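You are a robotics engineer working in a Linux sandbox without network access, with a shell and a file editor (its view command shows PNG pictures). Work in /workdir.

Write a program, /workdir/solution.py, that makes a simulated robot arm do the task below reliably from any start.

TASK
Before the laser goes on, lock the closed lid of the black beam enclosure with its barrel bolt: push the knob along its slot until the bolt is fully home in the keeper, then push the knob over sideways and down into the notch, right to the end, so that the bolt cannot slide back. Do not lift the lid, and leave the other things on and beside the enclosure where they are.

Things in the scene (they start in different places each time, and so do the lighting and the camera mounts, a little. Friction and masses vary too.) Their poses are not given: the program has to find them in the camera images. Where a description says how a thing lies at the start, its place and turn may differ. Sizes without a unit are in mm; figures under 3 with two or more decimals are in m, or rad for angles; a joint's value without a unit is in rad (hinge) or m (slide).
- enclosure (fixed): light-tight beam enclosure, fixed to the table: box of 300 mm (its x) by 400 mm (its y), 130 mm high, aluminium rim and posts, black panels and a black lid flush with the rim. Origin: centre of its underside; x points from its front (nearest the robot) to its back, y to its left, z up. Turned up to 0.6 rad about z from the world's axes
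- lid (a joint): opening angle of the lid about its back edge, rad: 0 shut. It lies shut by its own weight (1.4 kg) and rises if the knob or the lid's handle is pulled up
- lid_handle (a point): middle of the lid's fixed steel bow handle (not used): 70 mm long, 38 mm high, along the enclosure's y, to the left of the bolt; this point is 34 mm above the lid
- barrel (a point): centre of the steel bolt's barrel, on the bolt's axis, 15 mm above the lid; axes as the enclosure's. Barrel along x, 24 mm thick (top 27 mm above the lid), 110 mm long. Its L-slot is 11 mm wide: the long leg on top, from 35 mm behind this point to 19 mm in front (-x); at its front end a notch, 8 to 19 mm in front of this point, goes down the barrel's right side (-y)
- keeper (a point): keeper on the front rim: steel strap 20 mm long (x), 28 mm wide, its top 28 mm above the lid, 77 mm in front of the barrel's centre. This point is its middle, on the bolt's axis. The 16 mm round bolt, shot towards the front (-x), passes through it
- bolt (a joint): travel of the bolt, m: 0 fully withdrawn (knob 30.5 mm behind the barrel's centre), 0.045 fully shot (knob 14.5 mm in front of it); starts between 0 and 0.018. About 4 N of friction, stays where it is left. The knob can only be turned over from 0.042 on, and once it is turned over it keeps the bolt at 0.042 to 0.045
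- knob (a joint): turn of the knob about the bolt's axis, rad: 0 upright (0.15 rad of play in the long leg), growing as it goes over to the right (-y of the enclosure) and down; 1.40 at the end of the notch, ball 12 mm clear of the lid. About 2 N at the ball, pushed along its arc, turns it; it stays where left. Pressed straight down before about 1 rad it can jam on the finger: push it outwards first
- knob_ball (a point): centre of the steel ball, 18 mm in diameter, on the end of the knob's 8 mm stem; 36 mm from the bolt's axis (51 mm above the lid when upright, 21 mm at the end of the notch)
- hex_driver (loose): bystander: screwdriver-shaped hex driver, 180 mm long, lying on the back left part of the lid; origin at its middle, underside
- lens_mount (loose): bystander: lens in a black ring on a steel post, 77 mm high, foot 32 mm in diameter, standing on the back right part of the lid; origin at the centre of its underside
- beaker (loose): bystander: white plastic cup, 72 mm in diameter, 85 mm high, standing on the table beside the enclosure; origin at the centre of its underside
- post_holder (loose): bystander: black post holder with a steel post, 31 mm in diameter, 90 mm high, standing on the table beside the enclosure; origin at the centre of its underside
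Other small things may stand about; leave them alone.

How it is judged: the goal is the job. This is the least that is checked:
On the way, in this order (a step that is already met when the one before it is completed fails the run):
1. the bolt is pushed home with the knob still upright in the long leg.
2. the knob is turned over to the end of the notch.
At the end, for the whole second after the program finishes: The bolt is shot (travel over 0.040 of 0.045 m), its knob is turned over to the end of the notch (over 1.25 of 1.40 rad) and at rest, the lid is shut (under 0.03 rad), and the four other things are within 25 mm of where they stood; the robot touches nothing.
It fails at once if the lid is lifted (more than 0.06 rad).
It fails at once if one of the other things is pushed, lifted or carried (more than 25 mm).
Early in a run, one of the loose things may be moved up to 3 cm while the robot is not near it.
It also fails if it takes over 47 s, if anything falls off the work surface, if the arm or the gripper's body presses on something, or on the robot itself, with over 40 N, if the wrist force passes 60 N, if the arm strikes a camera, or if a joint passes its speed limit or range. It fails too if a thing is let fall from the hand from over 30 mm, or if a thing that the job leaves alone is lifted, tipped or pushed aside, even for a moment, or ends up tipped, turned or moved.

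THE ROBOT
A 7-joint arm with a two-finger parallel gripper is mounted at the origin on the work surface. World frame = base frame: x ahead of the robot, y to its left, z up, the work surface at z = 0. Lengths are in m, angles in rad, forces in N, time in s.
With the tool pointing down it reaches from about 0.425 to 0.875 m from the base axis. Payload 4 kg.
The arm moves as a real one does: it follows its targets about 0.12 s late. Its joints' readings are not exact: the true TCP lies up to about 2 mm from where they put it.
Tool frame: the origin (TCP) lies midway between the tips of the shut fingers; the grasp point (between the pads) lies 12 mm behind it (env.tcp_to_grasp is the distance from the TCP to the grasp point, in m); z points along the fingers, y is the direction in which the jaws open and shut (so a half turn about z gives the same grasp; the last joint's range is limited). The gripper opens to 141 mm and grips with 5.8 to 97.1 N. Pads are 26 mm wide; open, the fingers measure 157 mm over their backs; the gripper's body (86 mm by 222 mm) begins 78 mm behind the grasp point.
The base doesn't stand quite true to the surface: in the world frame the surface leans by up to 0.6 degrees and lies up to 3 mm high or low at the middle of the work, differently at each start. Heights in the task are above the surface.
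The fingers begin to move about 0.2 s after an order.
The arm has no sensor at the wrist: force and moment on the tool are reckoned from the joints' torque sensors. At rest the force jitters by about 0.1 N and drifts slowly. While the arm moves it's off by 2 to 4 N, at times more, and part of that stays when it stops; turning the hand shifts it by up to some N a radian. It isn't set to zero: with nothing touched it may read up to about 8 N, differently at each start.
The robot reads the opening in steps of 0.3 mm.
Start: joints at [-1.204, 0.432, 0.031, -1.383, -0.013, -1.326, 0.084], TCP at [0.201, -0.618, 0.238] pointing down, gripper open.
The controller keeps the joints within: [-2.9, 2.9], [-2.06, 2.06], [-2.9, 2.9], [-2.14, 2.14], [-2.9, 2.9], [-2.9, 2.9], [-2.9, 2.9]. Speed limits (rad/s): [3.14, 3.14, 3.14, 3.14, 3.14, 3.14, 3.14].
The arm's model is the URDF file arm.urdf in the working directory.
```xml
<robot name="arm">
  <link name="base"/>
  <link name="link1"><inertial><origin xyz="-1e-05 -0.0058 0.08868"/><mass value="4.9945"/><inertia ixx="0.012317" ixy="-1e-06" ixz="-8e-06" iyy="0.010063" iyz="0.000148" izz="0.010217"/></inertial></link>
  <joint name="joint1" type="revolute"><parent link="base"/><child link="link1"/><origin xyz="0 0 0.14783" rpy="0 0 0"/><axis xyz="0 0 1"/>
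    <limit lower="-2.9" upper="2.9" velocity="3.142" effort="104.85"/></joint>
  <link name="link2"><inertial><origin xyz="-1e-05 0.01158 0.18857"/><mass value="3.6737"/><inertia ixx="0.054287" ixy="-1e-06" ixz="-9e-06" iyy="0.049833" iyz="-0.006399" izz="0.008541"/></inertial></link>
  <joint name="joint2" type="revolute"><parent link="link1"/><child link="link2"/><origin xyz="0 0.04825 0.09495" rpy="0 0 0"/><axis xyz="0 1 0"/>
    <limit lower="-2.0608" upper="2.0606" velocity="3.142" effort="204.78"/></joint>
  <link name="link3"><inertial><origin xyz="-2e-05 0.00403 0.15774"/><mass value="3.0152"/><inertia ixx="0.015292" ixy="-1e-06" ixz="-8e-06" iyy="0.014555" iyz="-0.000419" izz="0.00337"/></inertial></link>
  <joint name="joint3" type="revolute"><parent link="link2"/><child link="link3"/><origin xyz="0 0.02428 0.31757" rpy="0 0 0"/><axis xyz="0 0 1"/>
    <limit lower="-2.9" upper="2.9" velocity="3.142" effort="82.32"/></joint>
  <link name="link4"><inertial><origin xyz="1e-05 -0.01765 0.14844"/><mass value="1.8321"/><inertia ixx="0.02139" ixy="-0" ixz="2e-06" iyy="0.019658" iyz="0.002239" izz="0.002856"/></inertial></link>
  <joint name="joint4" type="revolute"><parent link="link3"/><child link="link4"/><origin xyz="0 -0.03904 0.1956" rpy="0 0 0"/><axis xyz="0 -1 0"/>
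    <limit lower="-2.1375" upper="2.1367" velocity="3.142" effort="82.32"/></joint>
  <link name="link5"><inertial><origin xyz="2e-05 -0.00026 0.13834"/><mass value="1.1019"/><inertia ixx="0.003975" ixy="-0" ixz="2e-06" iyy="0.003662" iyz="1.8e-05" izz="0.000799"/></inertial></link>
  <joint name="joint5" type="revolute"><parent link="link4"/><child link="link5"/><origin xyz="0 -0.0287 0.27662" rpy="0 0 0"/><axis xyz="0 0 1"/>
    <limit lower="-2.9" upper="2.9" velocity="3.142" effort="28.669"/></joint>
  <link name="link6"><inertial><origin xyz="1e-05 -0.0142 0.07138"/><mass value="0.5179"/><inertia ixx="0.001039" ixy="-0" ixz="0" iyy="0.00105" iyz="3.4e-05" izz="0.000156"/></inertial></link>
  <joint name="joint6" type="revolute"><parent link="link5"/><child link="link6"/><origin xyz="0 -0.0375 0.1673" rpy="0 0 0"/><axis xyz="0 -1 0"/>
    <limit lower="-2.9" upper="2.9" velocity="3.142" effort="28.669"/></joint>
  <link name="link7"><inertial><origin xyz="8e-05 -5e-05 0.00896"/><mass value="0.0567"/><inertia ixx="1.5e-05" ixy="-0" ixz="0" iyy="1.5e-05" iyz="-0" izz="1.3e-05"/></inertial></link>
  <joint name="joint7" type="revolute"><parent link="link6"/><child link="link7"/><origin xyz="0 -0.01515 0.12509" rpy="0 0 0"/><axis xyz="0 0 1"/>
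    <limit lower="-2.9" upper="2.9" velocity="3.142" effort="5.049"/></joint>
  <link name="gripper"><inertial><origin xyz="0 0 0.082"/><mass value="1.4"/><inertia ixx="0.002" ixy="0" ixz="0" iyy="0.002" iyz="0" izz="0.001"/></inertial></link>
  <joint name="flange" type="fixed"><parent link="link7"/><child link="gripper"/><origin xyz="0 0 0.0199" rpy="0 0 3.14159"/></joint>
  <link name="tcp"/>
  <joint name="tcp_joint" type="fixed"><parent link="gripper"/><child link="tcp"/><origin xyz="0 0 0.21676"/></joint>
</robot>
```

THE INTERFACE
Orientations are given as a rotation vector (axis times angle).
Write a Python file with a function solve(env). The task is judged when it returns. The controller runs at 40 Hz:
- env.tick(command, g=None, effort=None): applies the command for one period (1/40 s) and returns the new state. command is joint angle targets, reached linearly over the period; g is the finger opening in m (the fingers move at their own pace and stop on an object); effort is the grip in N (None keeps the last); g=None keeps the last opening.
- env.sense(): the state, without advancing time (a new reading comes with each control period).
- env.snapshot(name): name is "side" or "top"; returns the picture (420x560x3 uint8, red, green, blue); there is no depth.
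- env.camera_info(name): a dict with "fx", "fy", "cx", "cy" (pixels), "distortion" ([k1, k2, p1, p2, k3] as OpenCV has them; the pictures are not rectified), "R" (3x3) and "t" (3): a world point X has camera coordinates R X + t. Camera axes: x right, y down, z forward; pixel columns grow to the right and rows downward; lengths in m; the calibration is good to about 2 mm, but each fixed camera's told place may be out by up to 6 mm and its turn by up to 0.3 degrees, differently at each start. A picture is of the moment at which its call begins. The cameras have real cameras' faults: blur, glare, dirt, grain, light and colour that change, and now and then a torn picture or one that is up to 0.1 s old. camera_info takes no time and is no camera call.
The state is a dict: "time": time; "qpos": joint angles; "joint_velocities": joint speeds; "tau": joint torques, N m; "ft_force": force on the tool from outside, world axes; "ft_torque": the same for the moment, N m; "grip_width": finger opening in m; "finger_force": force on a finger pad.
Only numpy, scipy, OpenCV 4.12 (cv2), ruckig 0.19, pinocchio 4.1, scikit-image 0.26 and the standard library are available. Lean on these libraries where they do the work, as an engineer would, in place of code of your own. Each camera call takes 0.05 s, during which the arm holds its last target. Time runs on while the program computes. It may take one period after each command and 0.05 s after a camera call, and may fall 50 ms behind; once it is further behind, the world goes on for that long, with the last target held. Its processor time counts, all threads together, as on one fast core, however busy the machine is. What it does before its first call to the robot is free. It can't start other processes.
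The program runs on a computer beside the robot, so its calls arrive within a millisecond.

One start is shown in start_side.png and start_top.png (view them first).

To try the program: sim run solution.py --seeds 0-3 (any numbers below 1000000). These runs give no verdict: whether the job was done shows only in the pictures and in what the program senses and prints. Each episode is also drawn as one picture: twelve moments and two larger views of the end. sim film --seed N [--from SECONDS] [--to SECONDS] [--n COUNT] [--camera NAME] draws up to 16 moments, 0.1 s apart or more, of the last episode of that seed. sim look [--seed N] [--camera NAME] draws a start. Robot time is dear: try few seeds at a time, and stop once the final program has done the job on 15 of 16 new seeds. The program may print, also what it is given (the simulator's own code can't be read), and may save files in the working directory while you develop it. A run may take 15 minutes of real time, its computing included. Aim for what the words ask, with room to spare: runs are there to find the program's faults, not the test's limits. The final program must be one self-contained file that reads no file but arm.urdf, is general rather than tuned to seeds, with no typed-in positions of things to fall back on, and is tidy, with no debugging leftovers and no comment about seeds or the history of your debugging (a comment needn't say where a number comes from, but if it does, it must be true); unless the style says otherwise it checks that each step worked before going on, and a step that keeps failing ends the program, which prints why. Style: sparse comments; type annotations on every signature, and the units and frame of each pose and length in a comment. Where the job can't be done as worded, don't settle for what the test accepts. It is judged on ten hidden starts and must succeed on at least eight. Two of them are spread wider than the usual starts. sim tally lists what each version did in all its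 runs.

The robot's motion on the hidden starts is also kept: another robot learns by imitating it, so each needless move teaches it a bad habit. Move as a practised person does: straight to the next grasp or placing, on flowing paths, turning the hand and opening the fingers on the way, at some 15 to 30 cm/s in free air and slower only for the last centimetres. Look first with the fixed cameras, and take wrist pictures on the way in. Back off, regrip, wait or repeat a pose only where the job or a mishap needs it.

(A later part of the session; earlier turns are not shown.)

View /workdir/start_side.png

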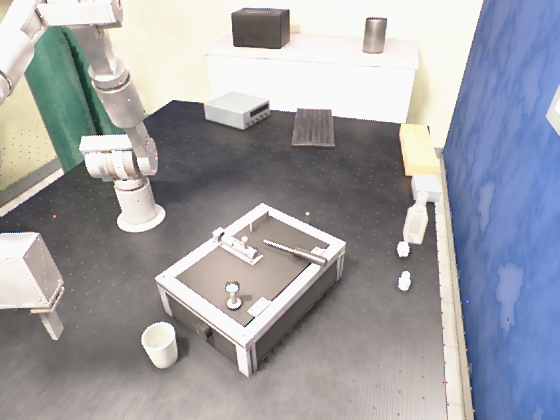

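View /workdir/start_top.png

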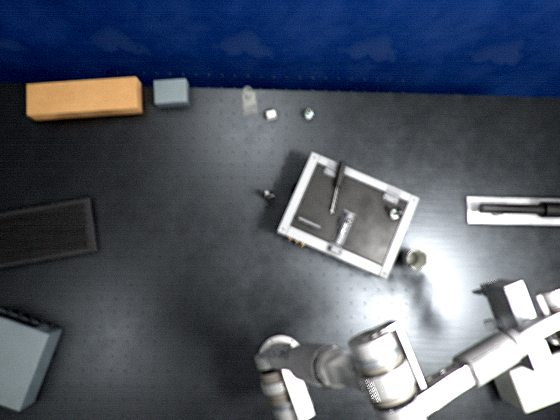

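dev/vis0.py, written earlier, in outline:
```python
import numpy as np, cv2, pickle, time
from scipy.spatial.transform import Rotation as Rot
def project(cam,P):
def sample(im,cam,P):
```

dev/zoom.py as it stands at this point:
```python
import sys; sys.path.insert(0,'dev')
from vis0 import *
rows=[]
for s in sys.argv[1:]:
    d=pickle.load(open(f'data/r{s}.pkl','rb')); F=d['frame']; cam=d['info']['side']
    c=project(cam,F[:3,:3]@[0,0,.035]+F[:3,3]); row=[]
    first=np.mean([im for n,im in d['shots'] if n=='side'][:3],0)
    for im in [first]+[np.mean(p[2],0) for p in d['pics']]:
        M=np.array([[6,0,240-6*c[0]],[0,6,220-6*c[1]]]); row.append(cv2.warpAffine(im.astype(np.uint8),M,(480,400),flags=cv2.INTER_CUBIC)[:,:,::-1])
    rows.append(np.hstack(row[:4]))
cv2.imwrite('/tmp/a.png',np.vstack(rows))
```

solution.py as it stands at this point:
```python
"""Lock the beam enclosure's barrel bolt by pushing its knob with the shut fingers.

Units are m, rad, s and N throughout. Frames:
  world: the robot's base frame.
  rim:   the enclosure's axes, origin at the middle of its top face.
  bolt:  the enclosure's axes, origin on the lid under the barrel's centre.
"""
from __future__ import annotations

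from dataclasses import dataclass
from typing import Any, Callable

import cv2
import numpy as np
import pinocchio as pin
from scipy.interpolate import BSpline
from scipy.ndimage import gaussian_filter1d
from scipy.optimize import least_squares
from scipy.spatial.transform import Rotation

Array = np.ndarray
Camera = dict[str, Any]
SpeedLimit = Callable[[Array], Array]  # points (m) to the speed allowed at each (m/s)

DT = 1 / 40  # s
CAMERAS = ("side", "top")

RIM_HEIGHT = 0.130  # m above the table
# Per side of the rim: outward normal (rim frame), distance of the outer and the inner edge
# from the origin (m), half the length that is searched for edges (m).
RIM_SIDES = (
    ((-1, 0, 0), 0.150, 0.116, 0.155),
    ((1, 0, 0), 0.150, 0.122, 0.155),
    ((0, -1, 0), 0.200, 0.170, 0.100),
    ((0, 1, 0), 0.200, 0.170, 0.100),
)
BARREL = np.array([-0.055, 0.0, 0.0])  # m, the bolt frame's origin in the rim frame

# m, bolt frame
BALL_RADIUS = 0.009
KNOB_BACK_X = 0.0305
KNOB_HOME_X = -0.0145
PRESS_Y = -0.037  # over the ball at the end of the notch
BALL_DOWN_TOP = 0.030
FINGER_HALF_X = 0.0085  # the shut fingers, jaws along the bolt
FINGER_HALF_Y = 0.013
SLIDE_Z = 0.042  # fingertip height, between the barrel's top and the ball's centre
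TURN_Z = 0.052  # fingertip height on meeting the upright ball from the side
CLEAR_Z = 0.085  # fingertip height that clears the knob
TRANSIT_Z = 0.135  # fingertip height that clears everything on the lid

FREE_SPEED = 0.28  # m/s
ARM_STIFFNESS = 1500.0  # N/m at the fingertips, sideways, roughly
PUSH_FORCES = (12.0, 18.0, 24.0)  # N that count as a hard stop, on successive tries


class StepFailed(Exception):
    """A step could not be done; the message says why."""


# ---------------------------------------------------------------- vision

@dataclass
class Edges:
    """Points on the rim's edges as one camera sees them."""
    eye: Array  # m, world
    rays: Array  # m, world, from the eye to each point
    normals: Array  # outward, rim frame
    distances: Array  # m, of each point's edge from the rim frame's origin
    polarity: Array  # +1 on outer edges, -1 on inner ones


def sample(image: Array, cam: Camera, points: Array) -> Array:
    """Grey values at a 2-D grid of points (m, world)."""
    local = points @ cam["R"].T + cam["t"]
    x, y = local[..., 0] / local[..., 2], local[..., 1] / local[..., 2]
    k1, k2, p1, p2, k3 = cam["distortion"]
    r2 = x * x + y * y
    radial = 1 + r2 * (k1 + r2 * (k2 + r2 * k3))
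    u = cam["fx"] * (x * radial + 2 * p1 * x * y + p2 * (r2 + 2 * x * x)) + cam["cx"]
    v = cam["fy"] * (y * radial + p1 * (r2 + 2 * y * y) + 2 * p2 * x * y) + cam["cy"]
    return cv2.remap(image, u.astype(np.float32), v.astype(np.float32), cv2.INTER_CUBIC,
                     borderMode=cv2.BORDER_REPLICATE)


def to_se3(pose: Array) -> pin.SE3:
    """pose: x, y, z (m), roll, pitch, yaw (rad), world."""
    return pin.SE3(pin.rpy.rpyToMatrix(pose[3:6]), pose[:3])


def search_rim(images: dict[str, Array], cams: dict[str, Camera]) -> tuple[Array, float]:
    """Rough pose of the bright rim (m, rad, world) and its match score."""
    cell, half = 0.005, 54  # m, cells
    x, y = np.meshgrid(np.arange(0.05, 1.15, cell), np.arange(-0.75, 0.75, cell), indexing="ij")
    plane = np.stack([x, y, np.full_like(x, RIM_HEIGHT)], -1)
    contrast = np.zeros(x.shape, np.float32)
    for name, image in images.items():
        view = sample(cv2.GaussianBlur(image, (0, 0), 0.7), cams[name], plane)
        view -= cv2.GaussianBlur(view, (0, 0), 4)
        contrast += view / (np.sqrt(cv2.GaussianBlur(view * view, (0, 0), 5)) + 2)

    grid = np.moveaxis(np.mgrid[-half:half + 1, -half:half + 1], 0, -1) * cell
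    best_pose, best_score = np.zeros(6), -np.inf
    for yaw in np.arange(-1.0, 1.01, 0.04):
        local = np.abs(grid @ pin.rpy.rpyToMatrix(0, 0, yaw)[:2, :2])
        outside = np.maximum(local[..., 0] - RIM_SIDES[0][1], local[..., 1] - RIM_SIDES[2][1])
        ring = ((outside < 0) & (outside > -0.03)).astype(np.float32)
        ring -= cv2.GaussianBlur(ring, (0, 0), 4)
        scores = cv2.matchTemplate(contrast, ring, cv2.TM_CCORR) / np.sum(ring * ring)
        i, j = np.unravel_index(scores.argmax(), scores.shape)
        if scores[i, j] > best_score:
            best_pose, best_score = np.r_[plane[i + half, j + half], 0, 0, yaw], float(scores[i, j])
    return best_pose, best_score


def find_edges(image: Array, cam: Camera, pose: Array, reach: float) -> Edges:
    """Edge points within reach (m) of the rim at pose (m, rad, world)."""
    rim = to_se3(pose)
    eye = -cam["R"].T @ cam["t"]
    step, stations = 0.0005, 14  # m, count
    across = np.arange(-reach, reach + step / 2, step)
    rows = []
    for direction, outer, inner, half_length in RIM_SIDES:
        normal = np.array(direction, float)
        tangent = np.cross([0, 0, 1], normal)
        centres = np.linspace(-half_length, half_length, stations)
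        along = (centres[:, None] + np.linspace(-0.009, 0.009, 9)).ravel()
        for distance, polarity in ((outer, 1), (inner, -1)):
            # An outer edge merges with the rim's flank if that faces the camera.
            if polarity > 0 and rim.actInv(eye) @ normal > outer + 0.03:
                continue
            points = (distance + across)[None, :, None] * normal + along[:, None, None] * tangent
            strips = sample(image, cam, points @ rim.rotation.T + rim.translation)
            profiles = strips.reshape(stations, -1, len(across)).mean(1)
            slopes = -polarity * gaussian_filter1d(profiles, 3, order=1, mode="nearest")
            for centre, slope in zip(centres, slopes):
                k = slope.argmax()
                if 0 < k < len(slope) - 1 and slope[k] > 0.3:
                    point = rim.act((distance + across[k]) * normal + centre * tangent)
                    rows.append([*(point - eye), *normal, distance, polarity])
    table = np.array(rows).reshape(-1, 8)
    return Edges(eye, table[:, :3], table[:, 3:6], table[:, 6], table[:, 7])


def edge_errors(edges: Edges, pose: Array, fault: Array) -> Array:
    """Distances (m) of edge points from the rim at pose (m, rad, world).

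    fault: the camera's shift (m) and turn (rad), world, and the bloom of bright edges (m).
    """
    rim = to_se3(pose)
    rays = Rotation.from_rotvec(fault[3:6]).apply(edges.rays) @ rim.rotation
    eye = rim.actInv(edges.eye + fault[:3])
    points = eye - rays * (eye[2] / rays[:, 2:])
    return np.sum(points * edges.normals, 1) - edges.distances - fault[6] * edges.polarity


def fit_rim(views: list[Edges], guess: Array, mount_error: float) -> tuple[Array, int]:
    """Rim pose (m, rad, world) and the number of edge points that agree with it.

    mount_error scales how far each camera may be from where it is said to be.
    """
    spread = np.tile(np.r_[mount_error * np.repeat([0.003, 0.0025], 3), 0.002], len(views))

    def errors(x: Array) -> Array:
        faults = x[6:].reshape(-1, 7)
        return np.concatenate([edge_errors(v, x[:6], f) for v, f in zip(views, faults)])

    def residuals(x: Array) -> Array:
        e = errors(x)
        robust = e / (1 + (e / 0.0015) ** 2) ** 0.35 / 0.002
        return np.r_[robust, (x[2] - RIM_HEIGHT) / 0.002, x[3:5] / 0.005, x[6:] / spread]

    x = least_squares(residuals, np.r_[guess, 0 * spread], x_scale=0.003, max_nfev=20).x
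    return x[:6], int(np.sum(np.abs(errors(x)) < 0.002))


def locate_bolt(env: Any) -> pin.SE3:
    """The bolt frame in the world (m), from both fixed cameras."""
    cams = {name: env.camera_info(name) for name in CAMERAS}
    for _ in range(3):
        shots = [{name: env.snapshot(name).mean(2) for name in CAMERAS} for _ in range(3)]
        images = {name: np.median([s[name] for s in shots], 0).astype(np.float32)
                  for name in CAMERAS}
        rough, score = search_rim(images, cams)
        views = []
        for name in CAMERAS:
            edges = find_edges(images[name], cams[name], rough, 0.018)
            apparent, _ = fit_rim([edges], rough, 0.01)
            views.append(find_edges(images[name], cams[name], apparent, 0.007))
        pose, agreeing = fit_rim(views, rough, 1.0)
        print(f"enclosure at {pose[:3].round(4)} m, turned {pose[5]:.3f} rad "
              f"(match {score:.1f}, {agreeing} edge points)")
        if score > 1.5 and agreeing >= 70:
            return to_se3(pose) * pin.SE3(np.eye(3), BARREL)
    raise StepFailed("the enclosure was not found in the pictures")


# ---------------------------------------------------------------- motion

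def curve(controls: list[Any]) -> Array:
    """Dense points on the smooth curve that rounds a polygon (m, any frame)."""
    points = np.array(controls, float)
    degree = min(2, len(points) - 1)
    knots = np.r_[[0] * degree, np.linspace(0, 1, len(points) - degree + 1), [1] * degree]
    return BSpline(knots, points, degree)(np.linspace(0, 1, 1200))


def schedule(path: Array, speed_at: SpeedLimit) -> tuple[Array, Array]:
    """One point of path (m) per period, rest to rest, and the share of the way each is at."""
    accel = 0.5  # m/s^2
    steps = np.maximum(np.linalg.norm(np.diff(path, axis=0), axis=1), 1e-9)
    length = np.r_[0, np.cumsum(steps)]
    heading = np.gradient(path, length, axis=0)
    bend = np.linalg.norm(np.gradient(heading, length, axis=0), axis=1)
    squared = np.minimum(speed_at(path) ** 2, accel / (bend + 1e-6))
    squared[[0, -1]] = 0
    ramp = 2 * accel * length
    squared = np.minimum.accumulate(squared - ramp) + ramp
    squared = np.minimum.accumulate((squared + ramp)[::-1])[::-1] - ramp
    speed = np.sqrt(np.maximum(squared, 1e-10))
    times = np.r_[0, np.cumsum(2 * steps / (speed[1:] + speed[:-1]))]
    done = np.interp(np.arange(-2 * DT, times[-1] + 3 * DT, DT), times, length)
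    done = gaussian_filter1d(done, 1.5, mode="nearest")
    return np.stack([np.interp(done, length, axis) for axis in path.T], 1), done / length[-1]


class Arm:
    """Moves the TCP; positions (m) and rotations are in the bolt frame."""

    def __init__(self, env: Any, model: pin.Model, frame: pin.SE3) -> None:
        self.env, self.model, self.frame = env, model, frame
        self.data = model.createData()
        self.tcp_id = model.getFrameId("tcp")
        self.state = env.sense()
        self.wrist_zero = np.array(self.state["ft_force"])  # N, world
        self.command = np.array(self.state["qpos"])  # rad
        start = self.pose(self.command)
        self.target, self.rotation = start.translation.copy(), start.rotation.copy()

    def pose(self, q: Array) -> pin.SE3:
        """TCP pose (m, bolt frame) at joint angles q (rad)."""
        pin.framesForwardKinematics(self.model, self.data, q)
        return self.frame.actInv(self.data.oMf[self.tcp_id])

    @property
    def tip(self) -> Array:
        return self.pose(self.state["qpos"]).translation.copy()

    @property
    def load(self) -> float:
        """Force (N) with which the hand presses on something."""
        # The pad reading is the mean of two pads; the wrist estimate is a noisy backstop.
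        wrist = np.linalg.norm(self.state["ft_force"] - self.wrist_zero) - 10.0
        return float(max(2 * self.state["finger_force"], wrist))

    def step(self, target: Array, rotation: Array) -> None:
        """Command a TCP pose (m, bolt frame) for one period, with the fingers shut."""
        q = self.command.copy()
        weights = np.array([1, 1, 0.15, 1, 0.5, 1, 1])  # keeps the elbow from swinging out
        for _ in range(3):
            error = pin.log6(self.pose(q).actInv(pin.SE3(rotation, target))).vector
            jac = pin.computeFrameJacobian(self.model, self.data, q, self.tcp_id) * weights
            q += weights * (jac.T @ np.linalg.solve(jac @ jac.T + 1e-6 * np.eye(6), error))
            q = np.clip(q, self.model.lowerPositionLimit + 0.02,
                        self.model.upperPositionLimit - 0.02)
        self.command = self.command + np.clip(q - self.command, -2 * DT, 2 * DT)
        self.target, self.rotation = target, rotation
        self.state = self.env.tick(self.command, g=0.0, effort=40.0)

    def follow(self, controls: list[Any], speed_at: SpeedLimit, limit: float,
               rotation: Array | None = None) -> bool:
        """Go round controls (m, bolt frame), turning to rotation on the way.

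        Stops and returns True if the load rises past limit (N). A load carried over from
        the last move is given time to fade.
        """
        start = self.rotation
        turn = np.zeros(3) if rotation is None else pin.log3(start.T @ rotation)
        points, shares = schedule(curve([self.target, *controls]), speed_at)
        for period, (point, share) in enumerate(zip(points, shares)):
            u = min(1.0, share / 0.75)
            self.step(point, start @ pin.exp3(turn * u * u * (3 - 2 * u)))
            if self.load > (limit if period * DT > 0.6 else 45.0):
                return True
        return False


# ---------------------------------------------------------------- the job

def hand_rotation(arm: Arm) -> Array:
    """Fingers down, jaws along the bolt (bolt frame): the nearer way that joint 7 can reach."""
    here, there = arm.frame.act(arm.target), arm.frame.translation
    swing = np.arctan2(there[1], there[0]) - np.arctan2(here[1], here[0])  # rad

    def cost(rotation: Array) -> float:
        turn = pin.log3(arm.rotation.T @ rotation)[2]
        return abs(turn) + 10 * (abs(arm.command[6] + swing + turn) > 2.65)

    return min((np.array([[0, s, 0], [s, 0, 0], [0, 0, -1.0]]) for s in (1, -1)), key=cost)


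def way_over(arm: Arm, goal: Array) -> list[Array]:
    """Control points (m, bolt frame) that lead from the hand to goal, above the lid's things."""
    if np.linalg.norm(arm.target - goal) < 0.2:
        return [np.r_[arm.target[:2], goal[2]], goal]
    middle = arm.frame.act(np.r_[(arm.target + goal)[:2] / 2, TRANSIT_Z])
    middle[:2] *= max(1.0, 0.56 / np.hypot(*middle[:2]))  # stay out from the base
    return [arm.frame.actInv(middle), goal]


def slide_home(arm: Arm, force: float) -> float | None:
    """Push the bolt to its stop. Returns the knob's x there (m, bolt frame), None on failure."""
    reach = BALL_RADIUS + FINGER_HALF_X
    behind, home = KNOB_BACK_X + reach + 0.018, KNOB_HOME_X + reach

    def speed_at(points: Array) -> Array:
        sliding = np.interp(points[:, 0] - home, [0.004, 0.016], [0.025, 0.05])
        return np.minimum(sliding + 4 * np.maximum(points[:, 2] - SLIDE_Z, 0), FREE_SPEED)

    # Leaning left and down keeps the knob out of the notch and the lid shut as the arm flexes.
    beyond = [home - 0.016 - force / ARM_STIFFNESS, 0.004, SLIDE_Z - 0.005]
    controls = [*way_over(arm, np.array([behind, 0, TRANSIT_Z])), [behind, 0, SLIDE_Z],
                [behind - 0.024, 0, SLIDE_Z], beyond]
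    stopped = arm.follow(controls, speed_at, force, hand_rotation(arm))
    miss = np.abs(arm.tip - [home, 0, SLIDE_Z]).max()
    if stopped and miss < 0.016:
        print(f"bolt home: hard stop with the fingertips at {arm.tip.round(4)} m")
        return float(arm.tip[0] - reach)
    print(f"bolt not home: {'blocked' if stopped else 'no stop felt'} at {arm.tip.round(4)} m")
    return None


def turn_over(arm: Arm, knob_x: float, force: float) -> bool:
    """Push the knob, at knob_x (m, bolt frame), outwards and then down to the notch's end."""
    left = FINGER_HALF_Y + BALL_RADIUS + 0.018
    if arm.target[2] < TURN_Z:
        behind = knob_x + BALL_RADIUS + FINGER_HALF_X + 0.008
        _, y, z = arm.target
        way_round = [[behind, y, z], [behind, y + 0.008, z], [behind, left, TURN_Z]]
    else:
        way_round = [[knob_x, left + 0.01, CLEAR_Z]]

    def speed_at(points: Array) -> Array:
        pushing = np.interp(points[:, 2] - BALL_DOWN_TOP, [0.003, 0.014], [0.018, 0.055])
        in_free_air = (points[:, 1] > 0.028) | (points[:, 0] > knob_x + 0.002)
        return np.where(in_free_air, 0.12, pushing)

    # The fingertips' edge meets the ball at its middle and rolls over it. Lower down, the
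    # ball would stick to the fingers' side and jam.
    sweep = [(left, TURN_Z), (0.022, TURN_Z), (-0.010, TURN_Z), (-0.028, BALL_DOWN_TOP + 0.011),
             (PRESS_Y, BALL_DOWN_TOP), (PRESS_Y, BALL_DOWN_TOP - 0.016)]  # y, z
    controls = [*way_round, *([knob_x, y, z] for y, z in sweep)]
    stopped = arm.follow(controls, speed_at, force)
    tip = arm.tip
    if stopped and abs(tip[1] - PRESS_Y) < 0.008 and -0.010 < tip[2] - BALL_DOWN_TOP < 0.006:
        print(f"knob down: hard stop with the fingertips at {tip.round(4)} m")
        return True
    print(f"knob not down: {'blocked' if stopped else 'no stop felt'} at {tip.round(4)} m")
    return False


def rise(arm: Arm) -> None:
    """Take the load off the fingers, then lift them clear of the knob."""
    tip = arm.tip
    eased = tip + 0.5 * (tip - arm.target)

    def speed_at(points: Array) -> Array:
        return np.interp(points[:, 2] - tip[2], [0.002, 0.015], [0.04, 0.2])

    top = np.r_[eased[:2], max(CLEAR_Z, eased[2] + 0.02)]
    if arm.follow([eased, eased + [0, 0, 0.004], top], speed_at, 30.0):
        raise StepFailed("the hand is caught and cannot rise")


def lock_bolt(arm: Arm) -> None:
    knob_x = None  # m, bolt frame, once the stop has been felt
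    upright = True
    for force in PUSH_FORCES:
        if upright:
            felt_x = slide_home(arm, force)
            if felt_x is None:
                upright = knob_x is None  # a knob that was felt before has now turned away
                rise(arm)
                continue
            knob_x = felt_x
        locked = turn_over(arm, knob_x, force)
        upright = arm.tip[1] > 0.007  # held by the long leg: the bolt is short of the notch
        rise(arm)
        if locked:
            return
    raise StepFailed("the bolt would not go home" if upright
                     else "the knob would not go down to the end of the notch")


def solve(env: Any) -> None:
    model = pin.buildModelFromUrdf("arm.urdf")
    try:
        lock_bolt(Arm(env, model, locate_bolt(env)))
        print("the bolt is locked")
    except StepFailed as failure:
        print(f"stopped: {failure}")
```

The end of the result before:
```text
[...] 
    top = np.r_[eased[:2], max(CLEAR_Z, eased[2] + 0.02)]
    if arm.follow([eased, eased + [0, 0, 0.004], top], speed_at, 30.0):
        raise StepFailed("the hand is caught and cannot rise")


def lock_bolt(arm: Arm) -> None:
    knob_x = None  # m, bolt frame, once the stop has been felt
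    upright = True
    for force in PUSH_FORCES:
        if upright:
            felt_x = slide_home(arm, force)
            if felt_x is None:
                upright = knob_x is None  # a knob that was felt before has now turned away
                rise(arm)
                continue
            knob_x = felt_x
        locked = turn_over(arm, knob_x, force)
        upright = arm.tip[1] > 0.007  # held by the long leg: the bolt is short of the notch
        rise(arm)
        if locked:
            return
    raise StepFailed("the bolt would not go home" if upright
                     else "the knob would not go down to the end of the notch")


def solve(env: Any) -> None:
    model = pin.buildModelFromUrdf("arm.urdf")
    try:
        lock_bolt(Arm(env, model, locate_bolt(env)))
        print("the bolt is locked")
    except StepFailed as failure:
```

```bash
cd /workdir; python3 - <<'E'
s=open('solution.py').read()
def r(a,b):
    global s
    assert a in s,a
    s=s.replace(a,b)
r("# The pad reading is the mean of two pads; the wrist estimate is a noisy backstop.","# A pad reads about half of a push; the noisy wrist estimate is only a backstop.")
r("    def tip(self) -> Array:\n",'    def tip(self) -> Array:\n        """Measured TCP position (m, bolt frame)."""\n')
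r("        self.target, self.rotation = start.translation.copy(), start.rotation.copy()\n","        self.target = start.translation.copy()  # m, bolt frame, as last commanded\n        self.rotation = start.rotation.copy()\n")
r("    reach = BALL_RADIUS + FINGER_HALF_X\n","    reach = BALL_RADIUS + FINGER_HALF_X  # m, from the TCP to the ball's centre\n")
r("KNOB_HOME_X + reach\n","KNOB_HOME_X + reach  # m, TCP x, bolt frame\n")
r("BALL_RADIUS + 0.018\n","BALL_RADIUS + 0.018  # m, TCP y clear of the ball, bolt frame\n")
r("  # y, z\n","  # m, (y, z)\n")
r("(tip - arm.target)\n","(tip - arm.target)  # m, bolt frame\n")
r("def lock_bolt(arm: Arm) -> None:\n",'def lock_bolt(arm: Arm) -> None:\n    """Slide, turn and let go; a step that fails is tried again with a firmer push."""\n')
r("    knob_x = None  # m","    knob_x: float | None = None  # m")
open('solution.py','w').write(s)
E
sim run solution.py --seeds 100-107 | tee dev/f1.log | grep -v -e printed -e drawn
cat > dev/ends.py <<'E'
import sys,re,cv2,pickle,numpy as np; sys.path.insert(0,'dev')
from vis0 import project
cam=pickle.load(open('data/s0.pkl','rb'))['info']['side']; T=[]
for s,p,f in re.findall(r'seed (\d+): ran.*?enclosure at \[(.*?)\].*?',open(sys.argv[1]).read(),re.S) and [(s,p,re.search(rf'seed {s} drawn, picture: (\S+)',open(sys.argv[1]).read()).group(1)) for s,p in re.findall(r'seed (\d+): ran.*?enclosure at \[(.*?)\]',open(sys.argv[1]).read(),re.S)]:
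    im=cv2.imread(f)[675:,600:]; c=project(cam,np.array(p.split(),float)+[-.02,0,0])*600/560
    t=cv2.warpAffine(im,np.array([[3.2,0,330-3.2*c[0]],[0,3.2,250-3.2*c[1]]]),(660,500),flags=cv2.INTER_CUBIC); cv2.putText(t,s,(5,25),0,.8,(0,255,255),2); T.append(t)
while len(T)%3: T.append(T[0]*0)
cv2.imwrite('/tmp/a.png',np.vstack([np.hstack(T[i:i+3]) for i in range(0,len(T),3)]))
E
python3 dev/ends.py dev/f1.log
```

View /tmp/a.png

```text
seed 100: ran (10.72 s, 0.09 s of it while the program computed)
  peaks (forces smoothed over 0.04 s; joint_speed as a share of its limit): {'wrist_N': 17.46, 'joint_speed': 0.36}
    enclosure at [ 0.5593 -0.0627  0.1293] m, turned -0.601 rad (match 4.1, 164 edge points)
    bolt home: hard stop with the fingertips at [0.0022 0.0009 0.0394] m
    knob down: hard stop with the fingertips at [-0.015  -0.0362  0.0281] m
    the bolt is locked
seed 101: ran (10.77 s, 0.12 s of it while the program computed)
  peaks (forces smoothed over 0.04 s; joint_speed as a share of its limit): {'wrist_N': 19.53, 'joint_speed': 0.21}
    enclosure at [ 0.5627 -0.0551  0.129 ] m, turned 0.108 rad (match 3.8, 176 edge points)
    bolt home: hard stop with the fingertips at [ 0.0058 -0.0008  0.0407] m
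    knob down: hard stop with the fingertips at [-0.0109 -0.0367  0.0279] m
    the bolt is locked
seed 102: ran (11.12 s, 0.1 s of it while the program computed)
  peaks (forces smoothed over 0.04 s; joint_speed as a share of its limit): {'wrist_N': 19.92, 'joint_speed': 0.4}
    enclosure at [ 0.5528 -0.0663  0.1295] m, turned -0.715 rad (match 2.6, 163 edge points)
    bolt home: hard stop with the fingertips at [-0.0022 -0.0011  0.0401] m
    knob down: hard stop with the fingertips at [-0.0195 -0.0368  0.0266] m
    the bolt is locked
seed 103: ran (10.27 s, 0.09 s of it while the program computed)
  peaks (forces smoothed over 0.04 s; joint_speed as a share of its limit): {'wrist_N': 17.84, 'joint_speed': 0.26}
    enclosure at [ 0.5332 -0.1719  0.1297] m, turned -0.059 rad (match 3.5, 165 edge points)
    bolt home: hard stop with the fingertips at [0.0082 0.0014 0.04  ] m
    knob down: hard stop with the fingertips at [-0.0083 -0.0385  0.0261] m
    the bolt is locked
seed 104: ran (10.98 s, 0.11 s of it while the program computed)
  peaks (forces smoothed over 0.04 s; joint_speed as a share of its limit): {'wrist_N': 19.13, 'joint_speed': 0.35}
    enclosure at [ 0.5835 -0.0117  0.1295] m, turned -0.603 rad (match 3.8, 172 edge points)
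    bolt home: hard stop with the fingertips at [ 0.0068 -0.0013  0.0404] m
    knob down: hard stop with the fingertips at [-0.0104 -0.0364  0.0274] m
    the bolt is locked
seed 105: ran (11.71 s, 0.11 s of it while the program computed)
  peaks (forces smoothed over 0.04 s; joint_speed as a share of its limit): {'wrist_N': 19.73, 'joint_speed': 0.22}
    enclosure at [0.5096 0.2238 0.1306] m, turned 0.033 rad (match 3.2, 168 edge points)
    bolt home: hard stop with the fingertips at [-0.0002  0.001   0.0399] m
    knob down: hard stop with the fingertips at [-0.0175 -0.0352  0.0307] m
    the bolt is locked
seed 106: ran (10.62 s, 0.1 s of it while the program computed)
  peaks (forces smoothed over 0.04 s; joint_speed as a share of its limit): {'wrist_N': 17.51, 'joint_speed': 0.18}
    enclosure at [ 0.6067 -0.1181  0.1283] m, turned 0.237 rad (match 3.6, 167 edge points)
    bolt home: hard stop with the fingertips at [0.0035 0.0012 0.0408] m
    knob down: hard stop with the fingertips at [-0.0129 -0.0368  0.0292] m
    the bolt is locked
seed 107: ran (10.49 s, 0.12 s of it while the program computed)
  peaks (forces smoothed over 0.04 s; joint_speed as a share of its limit): {'wrist_N': 19.01, 'joint_speed': 0.28}
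    enclosure at [ 0.5714 -0.0984  0.1293] m, turned -0.223 rad (match 3.8, 164 edge points)
    bolt home: hard stop with the fingertips at [0.0046 0.002  0.0398] m
    knob down: hard stop with the fingertips at [-0.0125 -0.0354  0.029 ] m
    the bolt is locked
8 run
```

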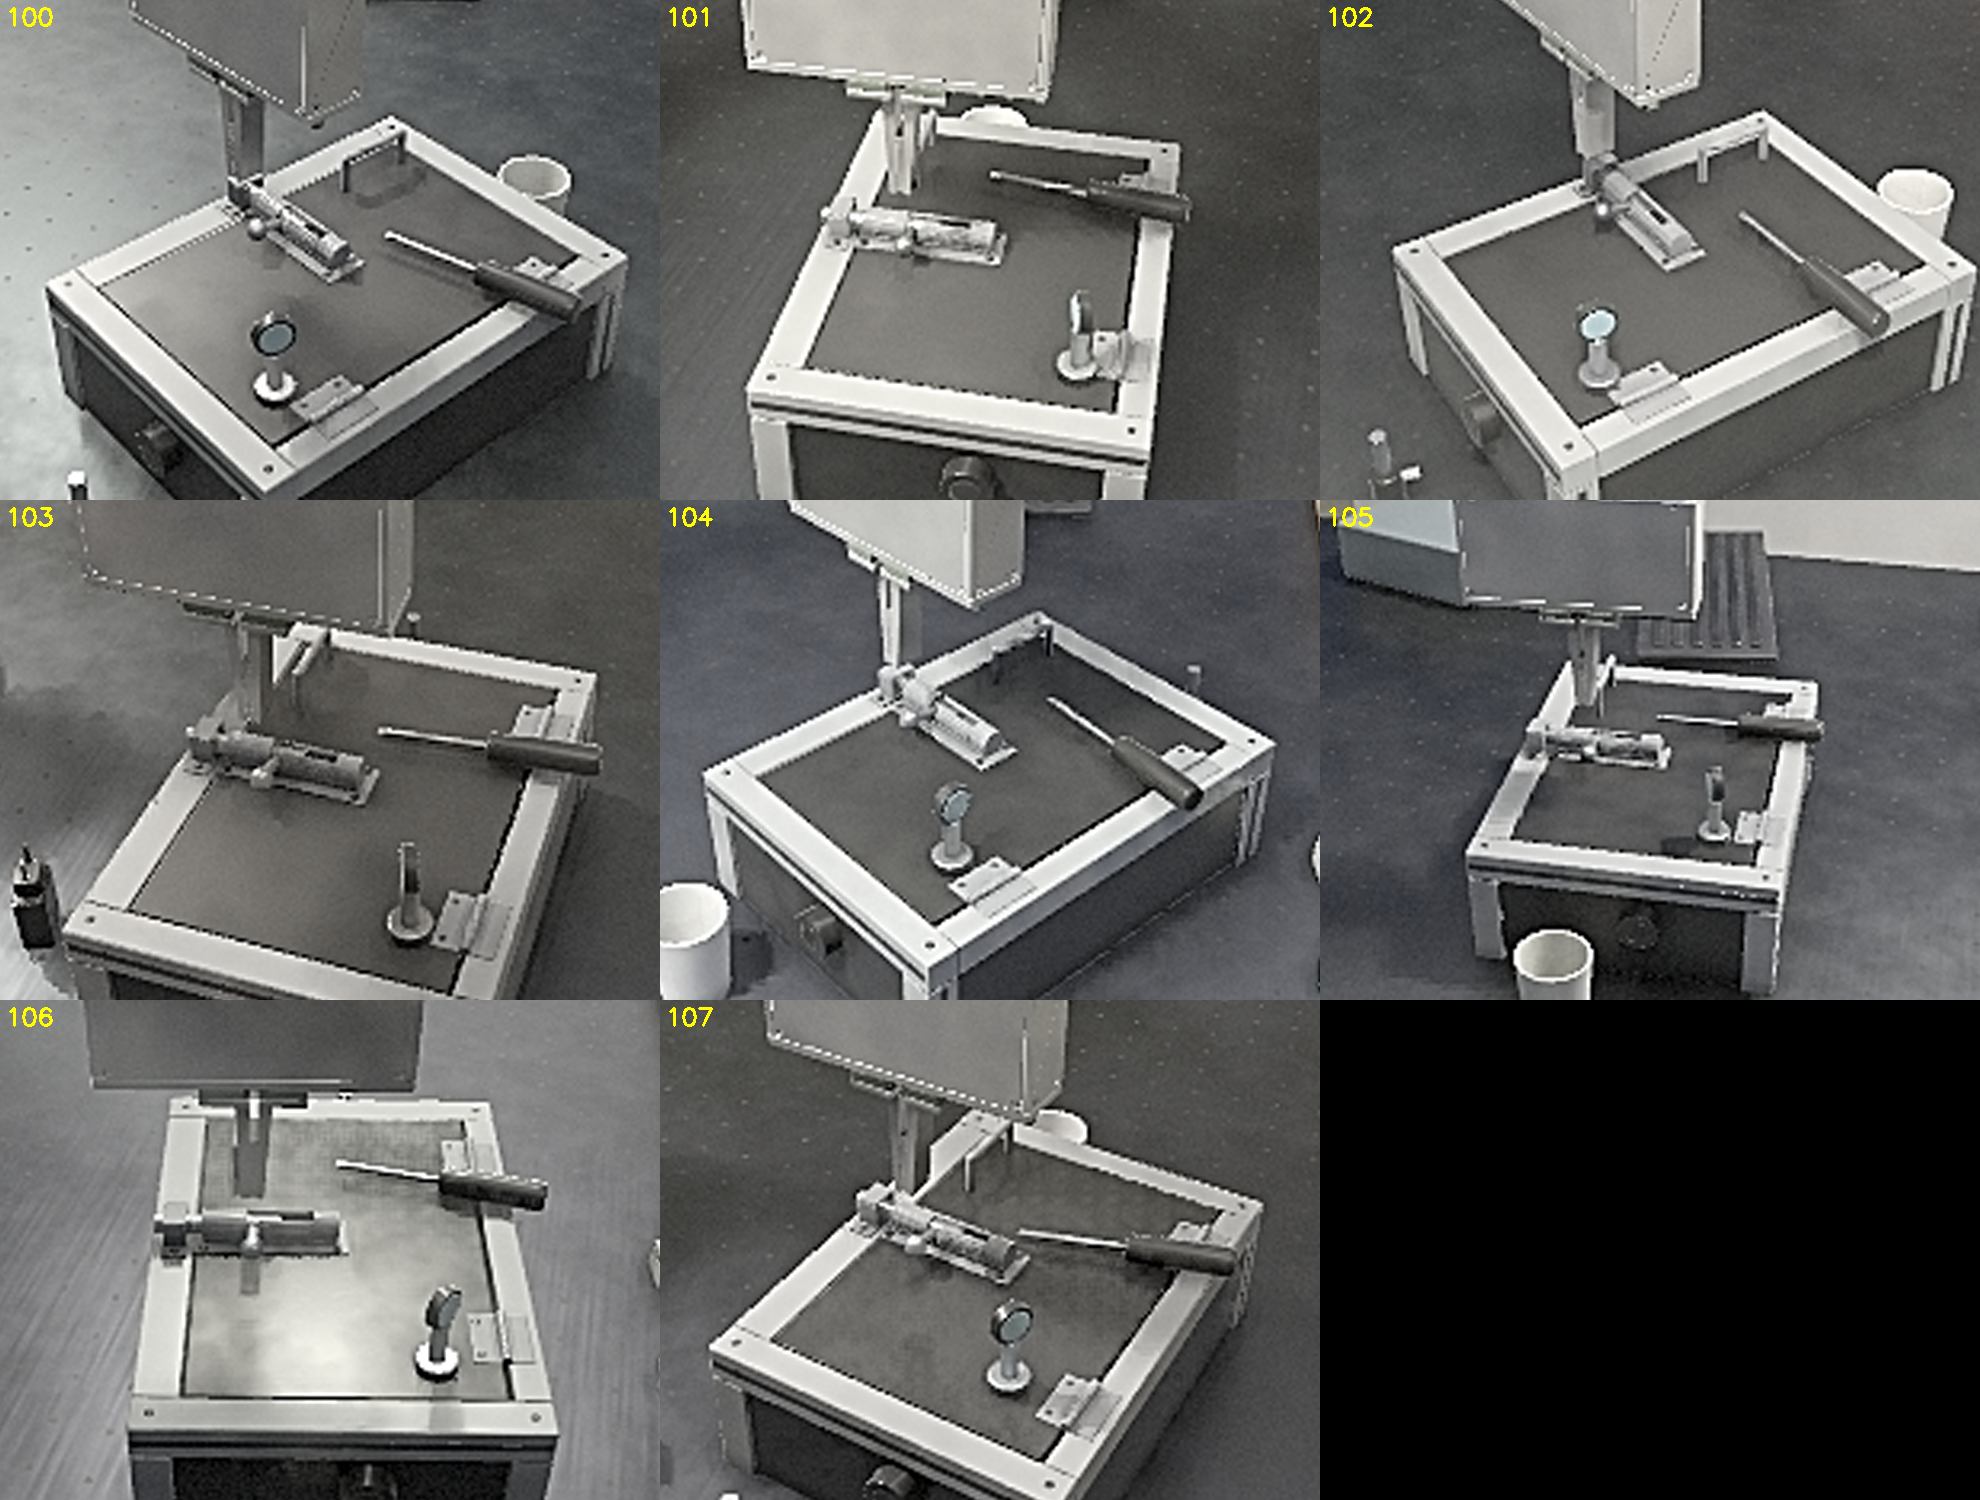

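```bash
cd /workdir; sim run solution.py --seeds 108-115 | tee dev/f2.log | grep -v -e printed -e drawn; python3 dev/ends.py dev/f2.log; sim tally; cp $(grep -oP 'seed 111 drawn, picture: \K\S+' dev/f2.log) /tmp/b.png
```

View /tmp/a.png

View /tmp/b.png

```text
seed 108: ran (11.03 s, 0.11 s of it while the program computed)
  peaks (forces smoothed over 0.04 s; joint_speed as a share of its limit): {'wrist_N': 18.48, 'joint_speed': 0.23}
    enclosure at [ 0.5979 -0.0062  0.1314] m, turned -0.007 rad (match 3.2, 175 edge points)
    bolt home: hard stop with the fingertips at [0.0016 0.0001 0.041 ] m
    knob down: hard stop with the fingertips at [-0.0154 -0.0352  0.0296] m
    the bolt is locked
seed 109: ran (11.38 s, 0.13 s of it while the program computed)
  peaks (forces smoothed over 0.04 s; joint_speed as a share of its limit): {'wrist_N': 18.37, 'joint_speed': 0.33}
    enclosure at [0.5099 0.1143 0.1313] m, turned -0.515 rad (match 3.1, 161 edge points)
    bolt home: hard stop with the fingertips at [0.0037 0.0002 0.0399] m
    knob down: hard stop with the fingertips at [-0.0135 -0.0357  0.0287] m
    the bolt is locked
seed 110: ran (10.87 s, 0.12 s of it while the program computed)
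  peaks (forces smoothed over 0.04 s; joint_speed as a share of its limit): {'wrist_N': 17.53, 'joint_speed': 0.24}
    enclosure at [0.5932 0.0172 0.1305] m, turned -0.066 rad (match 3.1, 162 edge points)
    bolt home: hard stop with the fingertips at [ 0.008  -0.0008  0.0411] m
    knob down: hard stop with the fingertips at [-0.0091 -0.0359  0.0285] m
    the bolt is locked
seed 111: ran (10.3 s, 0.1 s of it while the program computed)
  peaks (forces smoothed over 0.04 s; joint_speed as a share of its limit): {'wrist_N': 18.72, 'joint_speed': 0.27}
    enclosure at [ 0.5549 -0.1832  0.132 ] m, turned -0.138 rad (match 3.7, 166 edge points)
    bolt home: hard stop with the fingertips at [0.0015 0.0027 0.0393] m
    knob down: hard stop with the fingertips at [-0.0152 -0.0357  0.0294] m
    the bolt is locked
seed 112: ran (11.52 s, 0.12 s of it while the program computed)
  peaks (forces smoothed over 0.04 s; joint_speed as a share of its limit): {'wrist_N': 20.79, 'joint_speed': 0.3}
    enclosure at [0.5256 0.1311 0.1296] m, turned -0.413 rad (match 2.8, 184 edge points)
    bolt home: hard stop with the fingertips at [0.0014 0.0017 0.0398] m
    knob down: hard stop with the fingertips at [-0.0158 -0.0375  0.0255] m
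    the bolt is locked
seed 113: ran (10.3 s, 0.1 s of it while the program computed)
  peaks (forces smoothed over 0.04 s; joint_speed as a share of its limit): {'wrist_N': 18.35, 'joint_speed': 0.27}
    enclosure at [ 0.5527 -0.193   0.1311] m, turned -0.132 rad (match 3.7, 165 edge points)
    bolt home: hard stop with the fingertips at [0.0028 0.0024 0.0397] m
    knob down: hard stop with the fingertips at [-0.0133 -0.0362  0.029 ] m
    the bolt is locked
seed 114: ran (10.6 s, 0.1 s of it while the program computed)
  peaks (forces smoothed over 0.04 s; joint_speed as a share of its limit): {'wrist_N': 17.69, 'joint_speed': 0.2}
    enclosure at [ 0.5817 -0.1402  0.1309] m, turned 0.127 rad (match 3.1, 178 edge points)
    bolt home: hard stop with the fingertips at [0.0055 0.0022 0.0408] m
    knob down: hard stop with the fingertips at [-0.0111 -0.0379  0.027 ] m
    the bolt is locked
seed 115: ran (10.83 s, 0.11 s of it while the program computed)
  peaks (forces smoothed over 0.04 s; joint_speed as a share of its limit): {'wrist_N': 17.88, 'joint_speed': 0.16}
    enclosure at [ 0.5839 -0.0486  0.1298] m, turned 0.402 rad (match 3.7, 171 edge points)
    bolt home: hard stop with the fingertips at [0.0046 0.0021 0.04  ] m
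    knob down: hard stop with the fingertips at [-0.0119 -0.0375  0.0277] m
    the bolt is locked
8 run
versions 1-2: 13 runs
version 3, dev/logged.py: 4 runs, on seeds 0-1,4-5; peak wrist force 22 N, highest fall 0 mm, largest shift of a thing to be left alone 0 mm
version 4, dev/logged.py: 1 runs, on seeds 2; peak wrist force 20 N, highest fall 0 mm, largest shift of a thing to be left alone 0 mm
version 5, dev/logged.py: 1 runs, on seeds 6; peak wrist force 16 N, highest fall 0 mm, largest shift of a thing to be left alone 0 mm
version 6, dev/logged.py: 1 runs, on seeds 7; peak wrist force 25 N, highest fall 0 mm, largest shift of a thing to be left alone 0 mm
version 7, dev/logged.py: 1 runs, on seeds 9; peak wrist force 17 N, highest fall 0 mm, largest shift of a thing to be left alone 0 mm
version 8, dev/logged.py: 1 runs, on seeds 8; peak wrist force 20 N, highest fall 0 mm, largest shift of a thing to be left alone 0 mm
version 9, dev/logged.py: 1 runs, on seeds 6; peak wrist force 18 N, highest fall 0 mm, largest shift of a thing to be left alone 0 mm
version 10, dev/logged.py: 1 runs, on seeds 7; peak wrist force 20 N, highest fall 0 mm, largest shift of a thing to be left alone 0 mm
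version 11, dev/logged.py: 1 runs, on seeds 9; peak wrist force 18 N, highest fall 0 mm, largest shift of a thing to be left alone 0 mm
version 12, dev/logged.py: 1 runs, on seeds 10; peak wrist force 17 N, highest fall 0 mm, largest shift of a thing to be left alone 0 mm
version 13, dev/logged.py: 1 runs, on seeds 11; peak wrist force 26 N, highest fall 0 mm, largest shift of a thing to be left alone 0 mm
version 14, solution.py as it stands: 16 runs, on seeds 100-115; peak wrist force 21 N, highest fall 0 mm, largest shift of a thing to be left alone 0 mm
```

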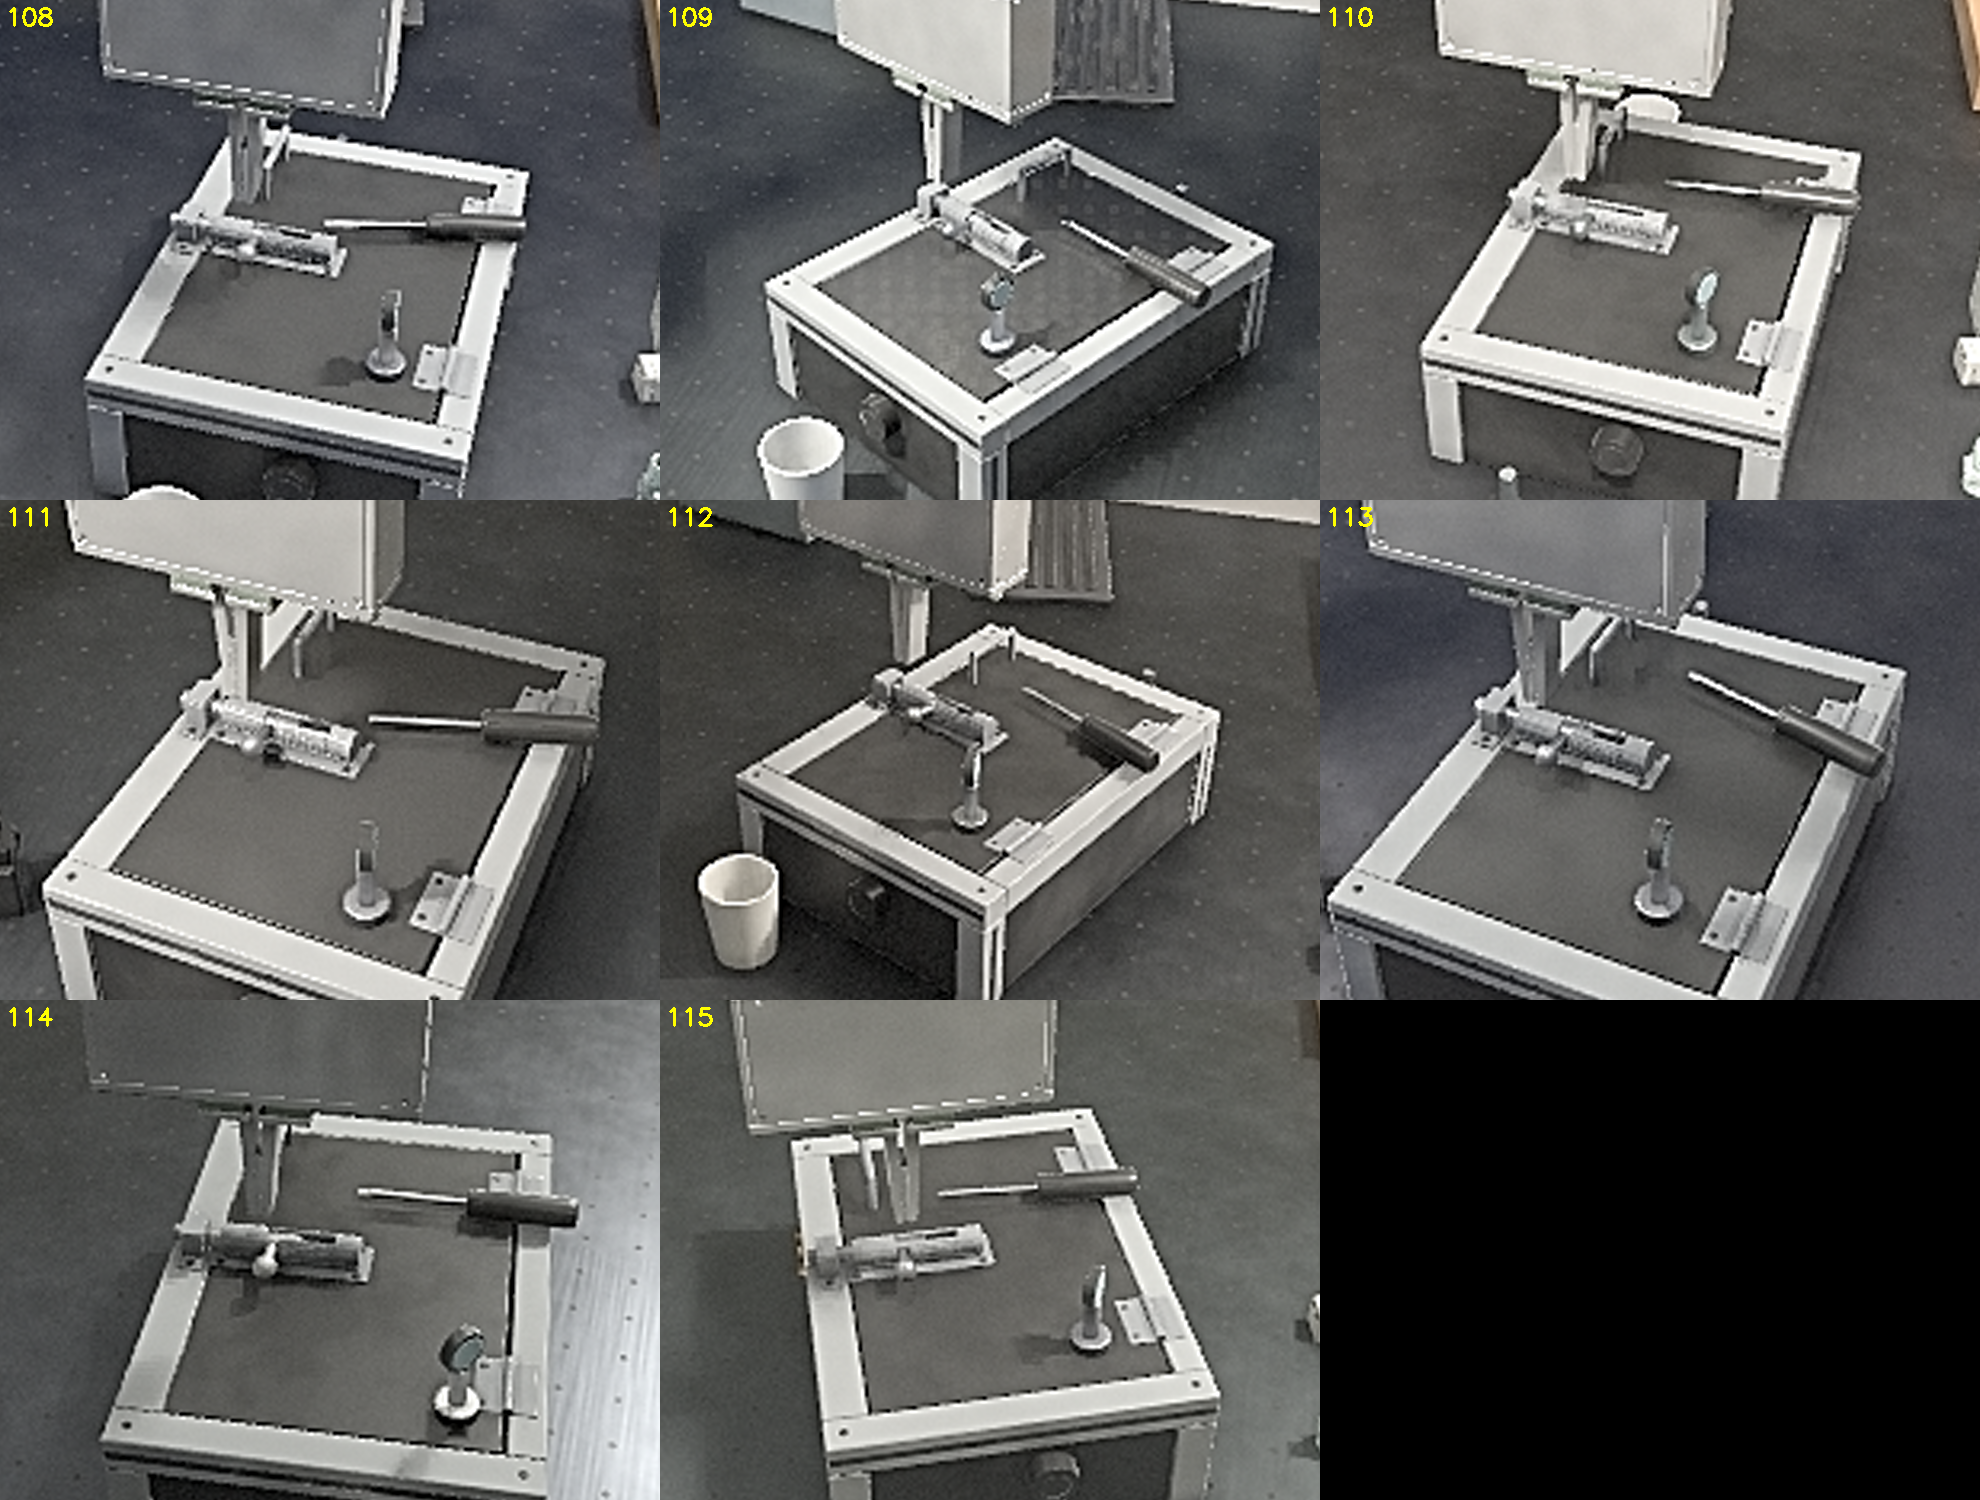

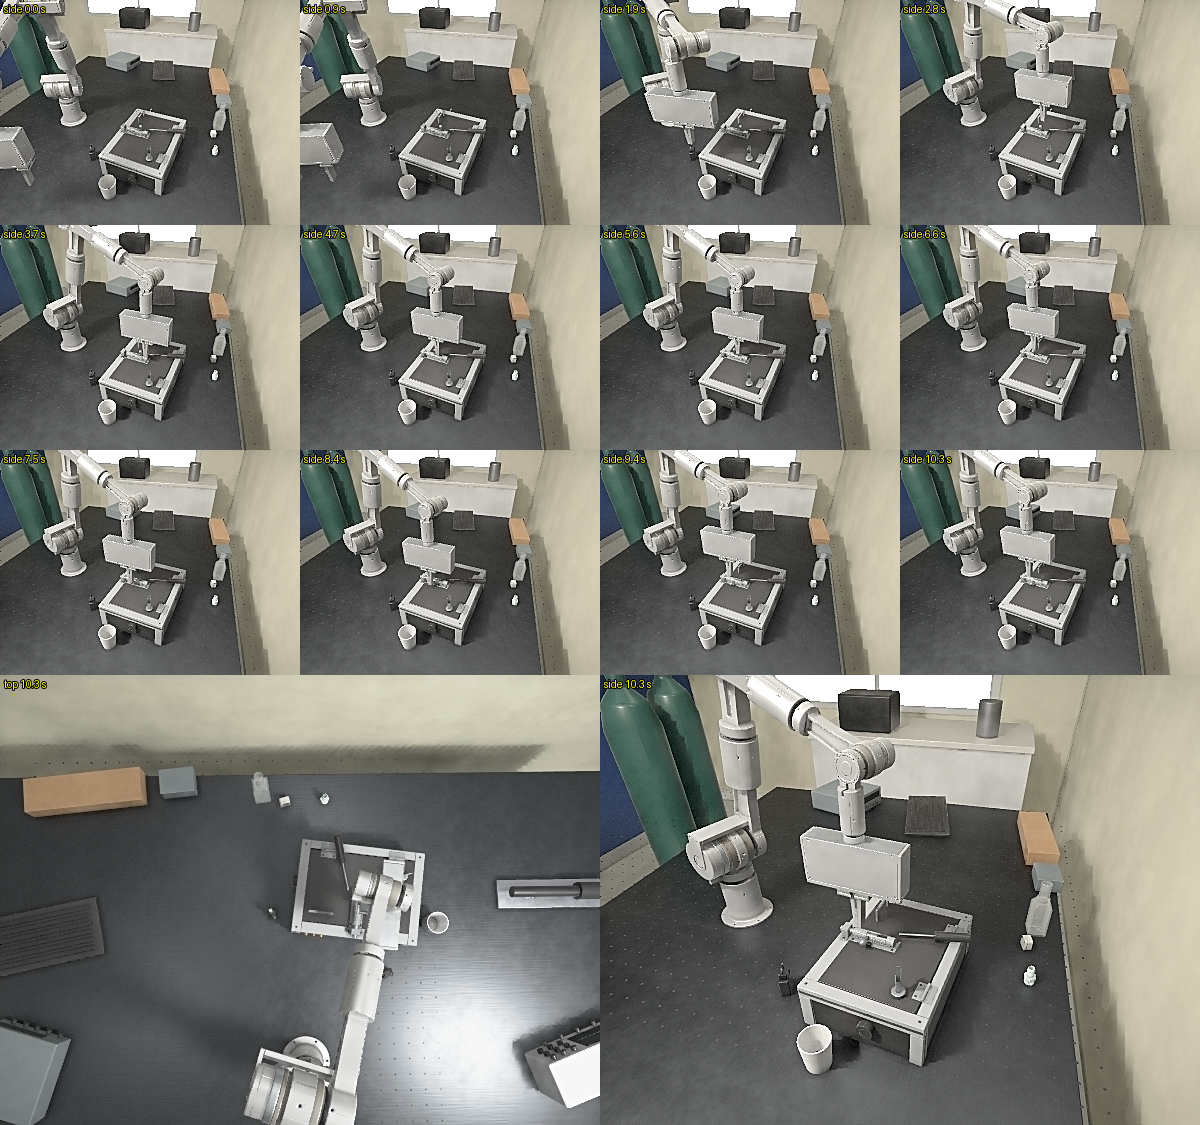

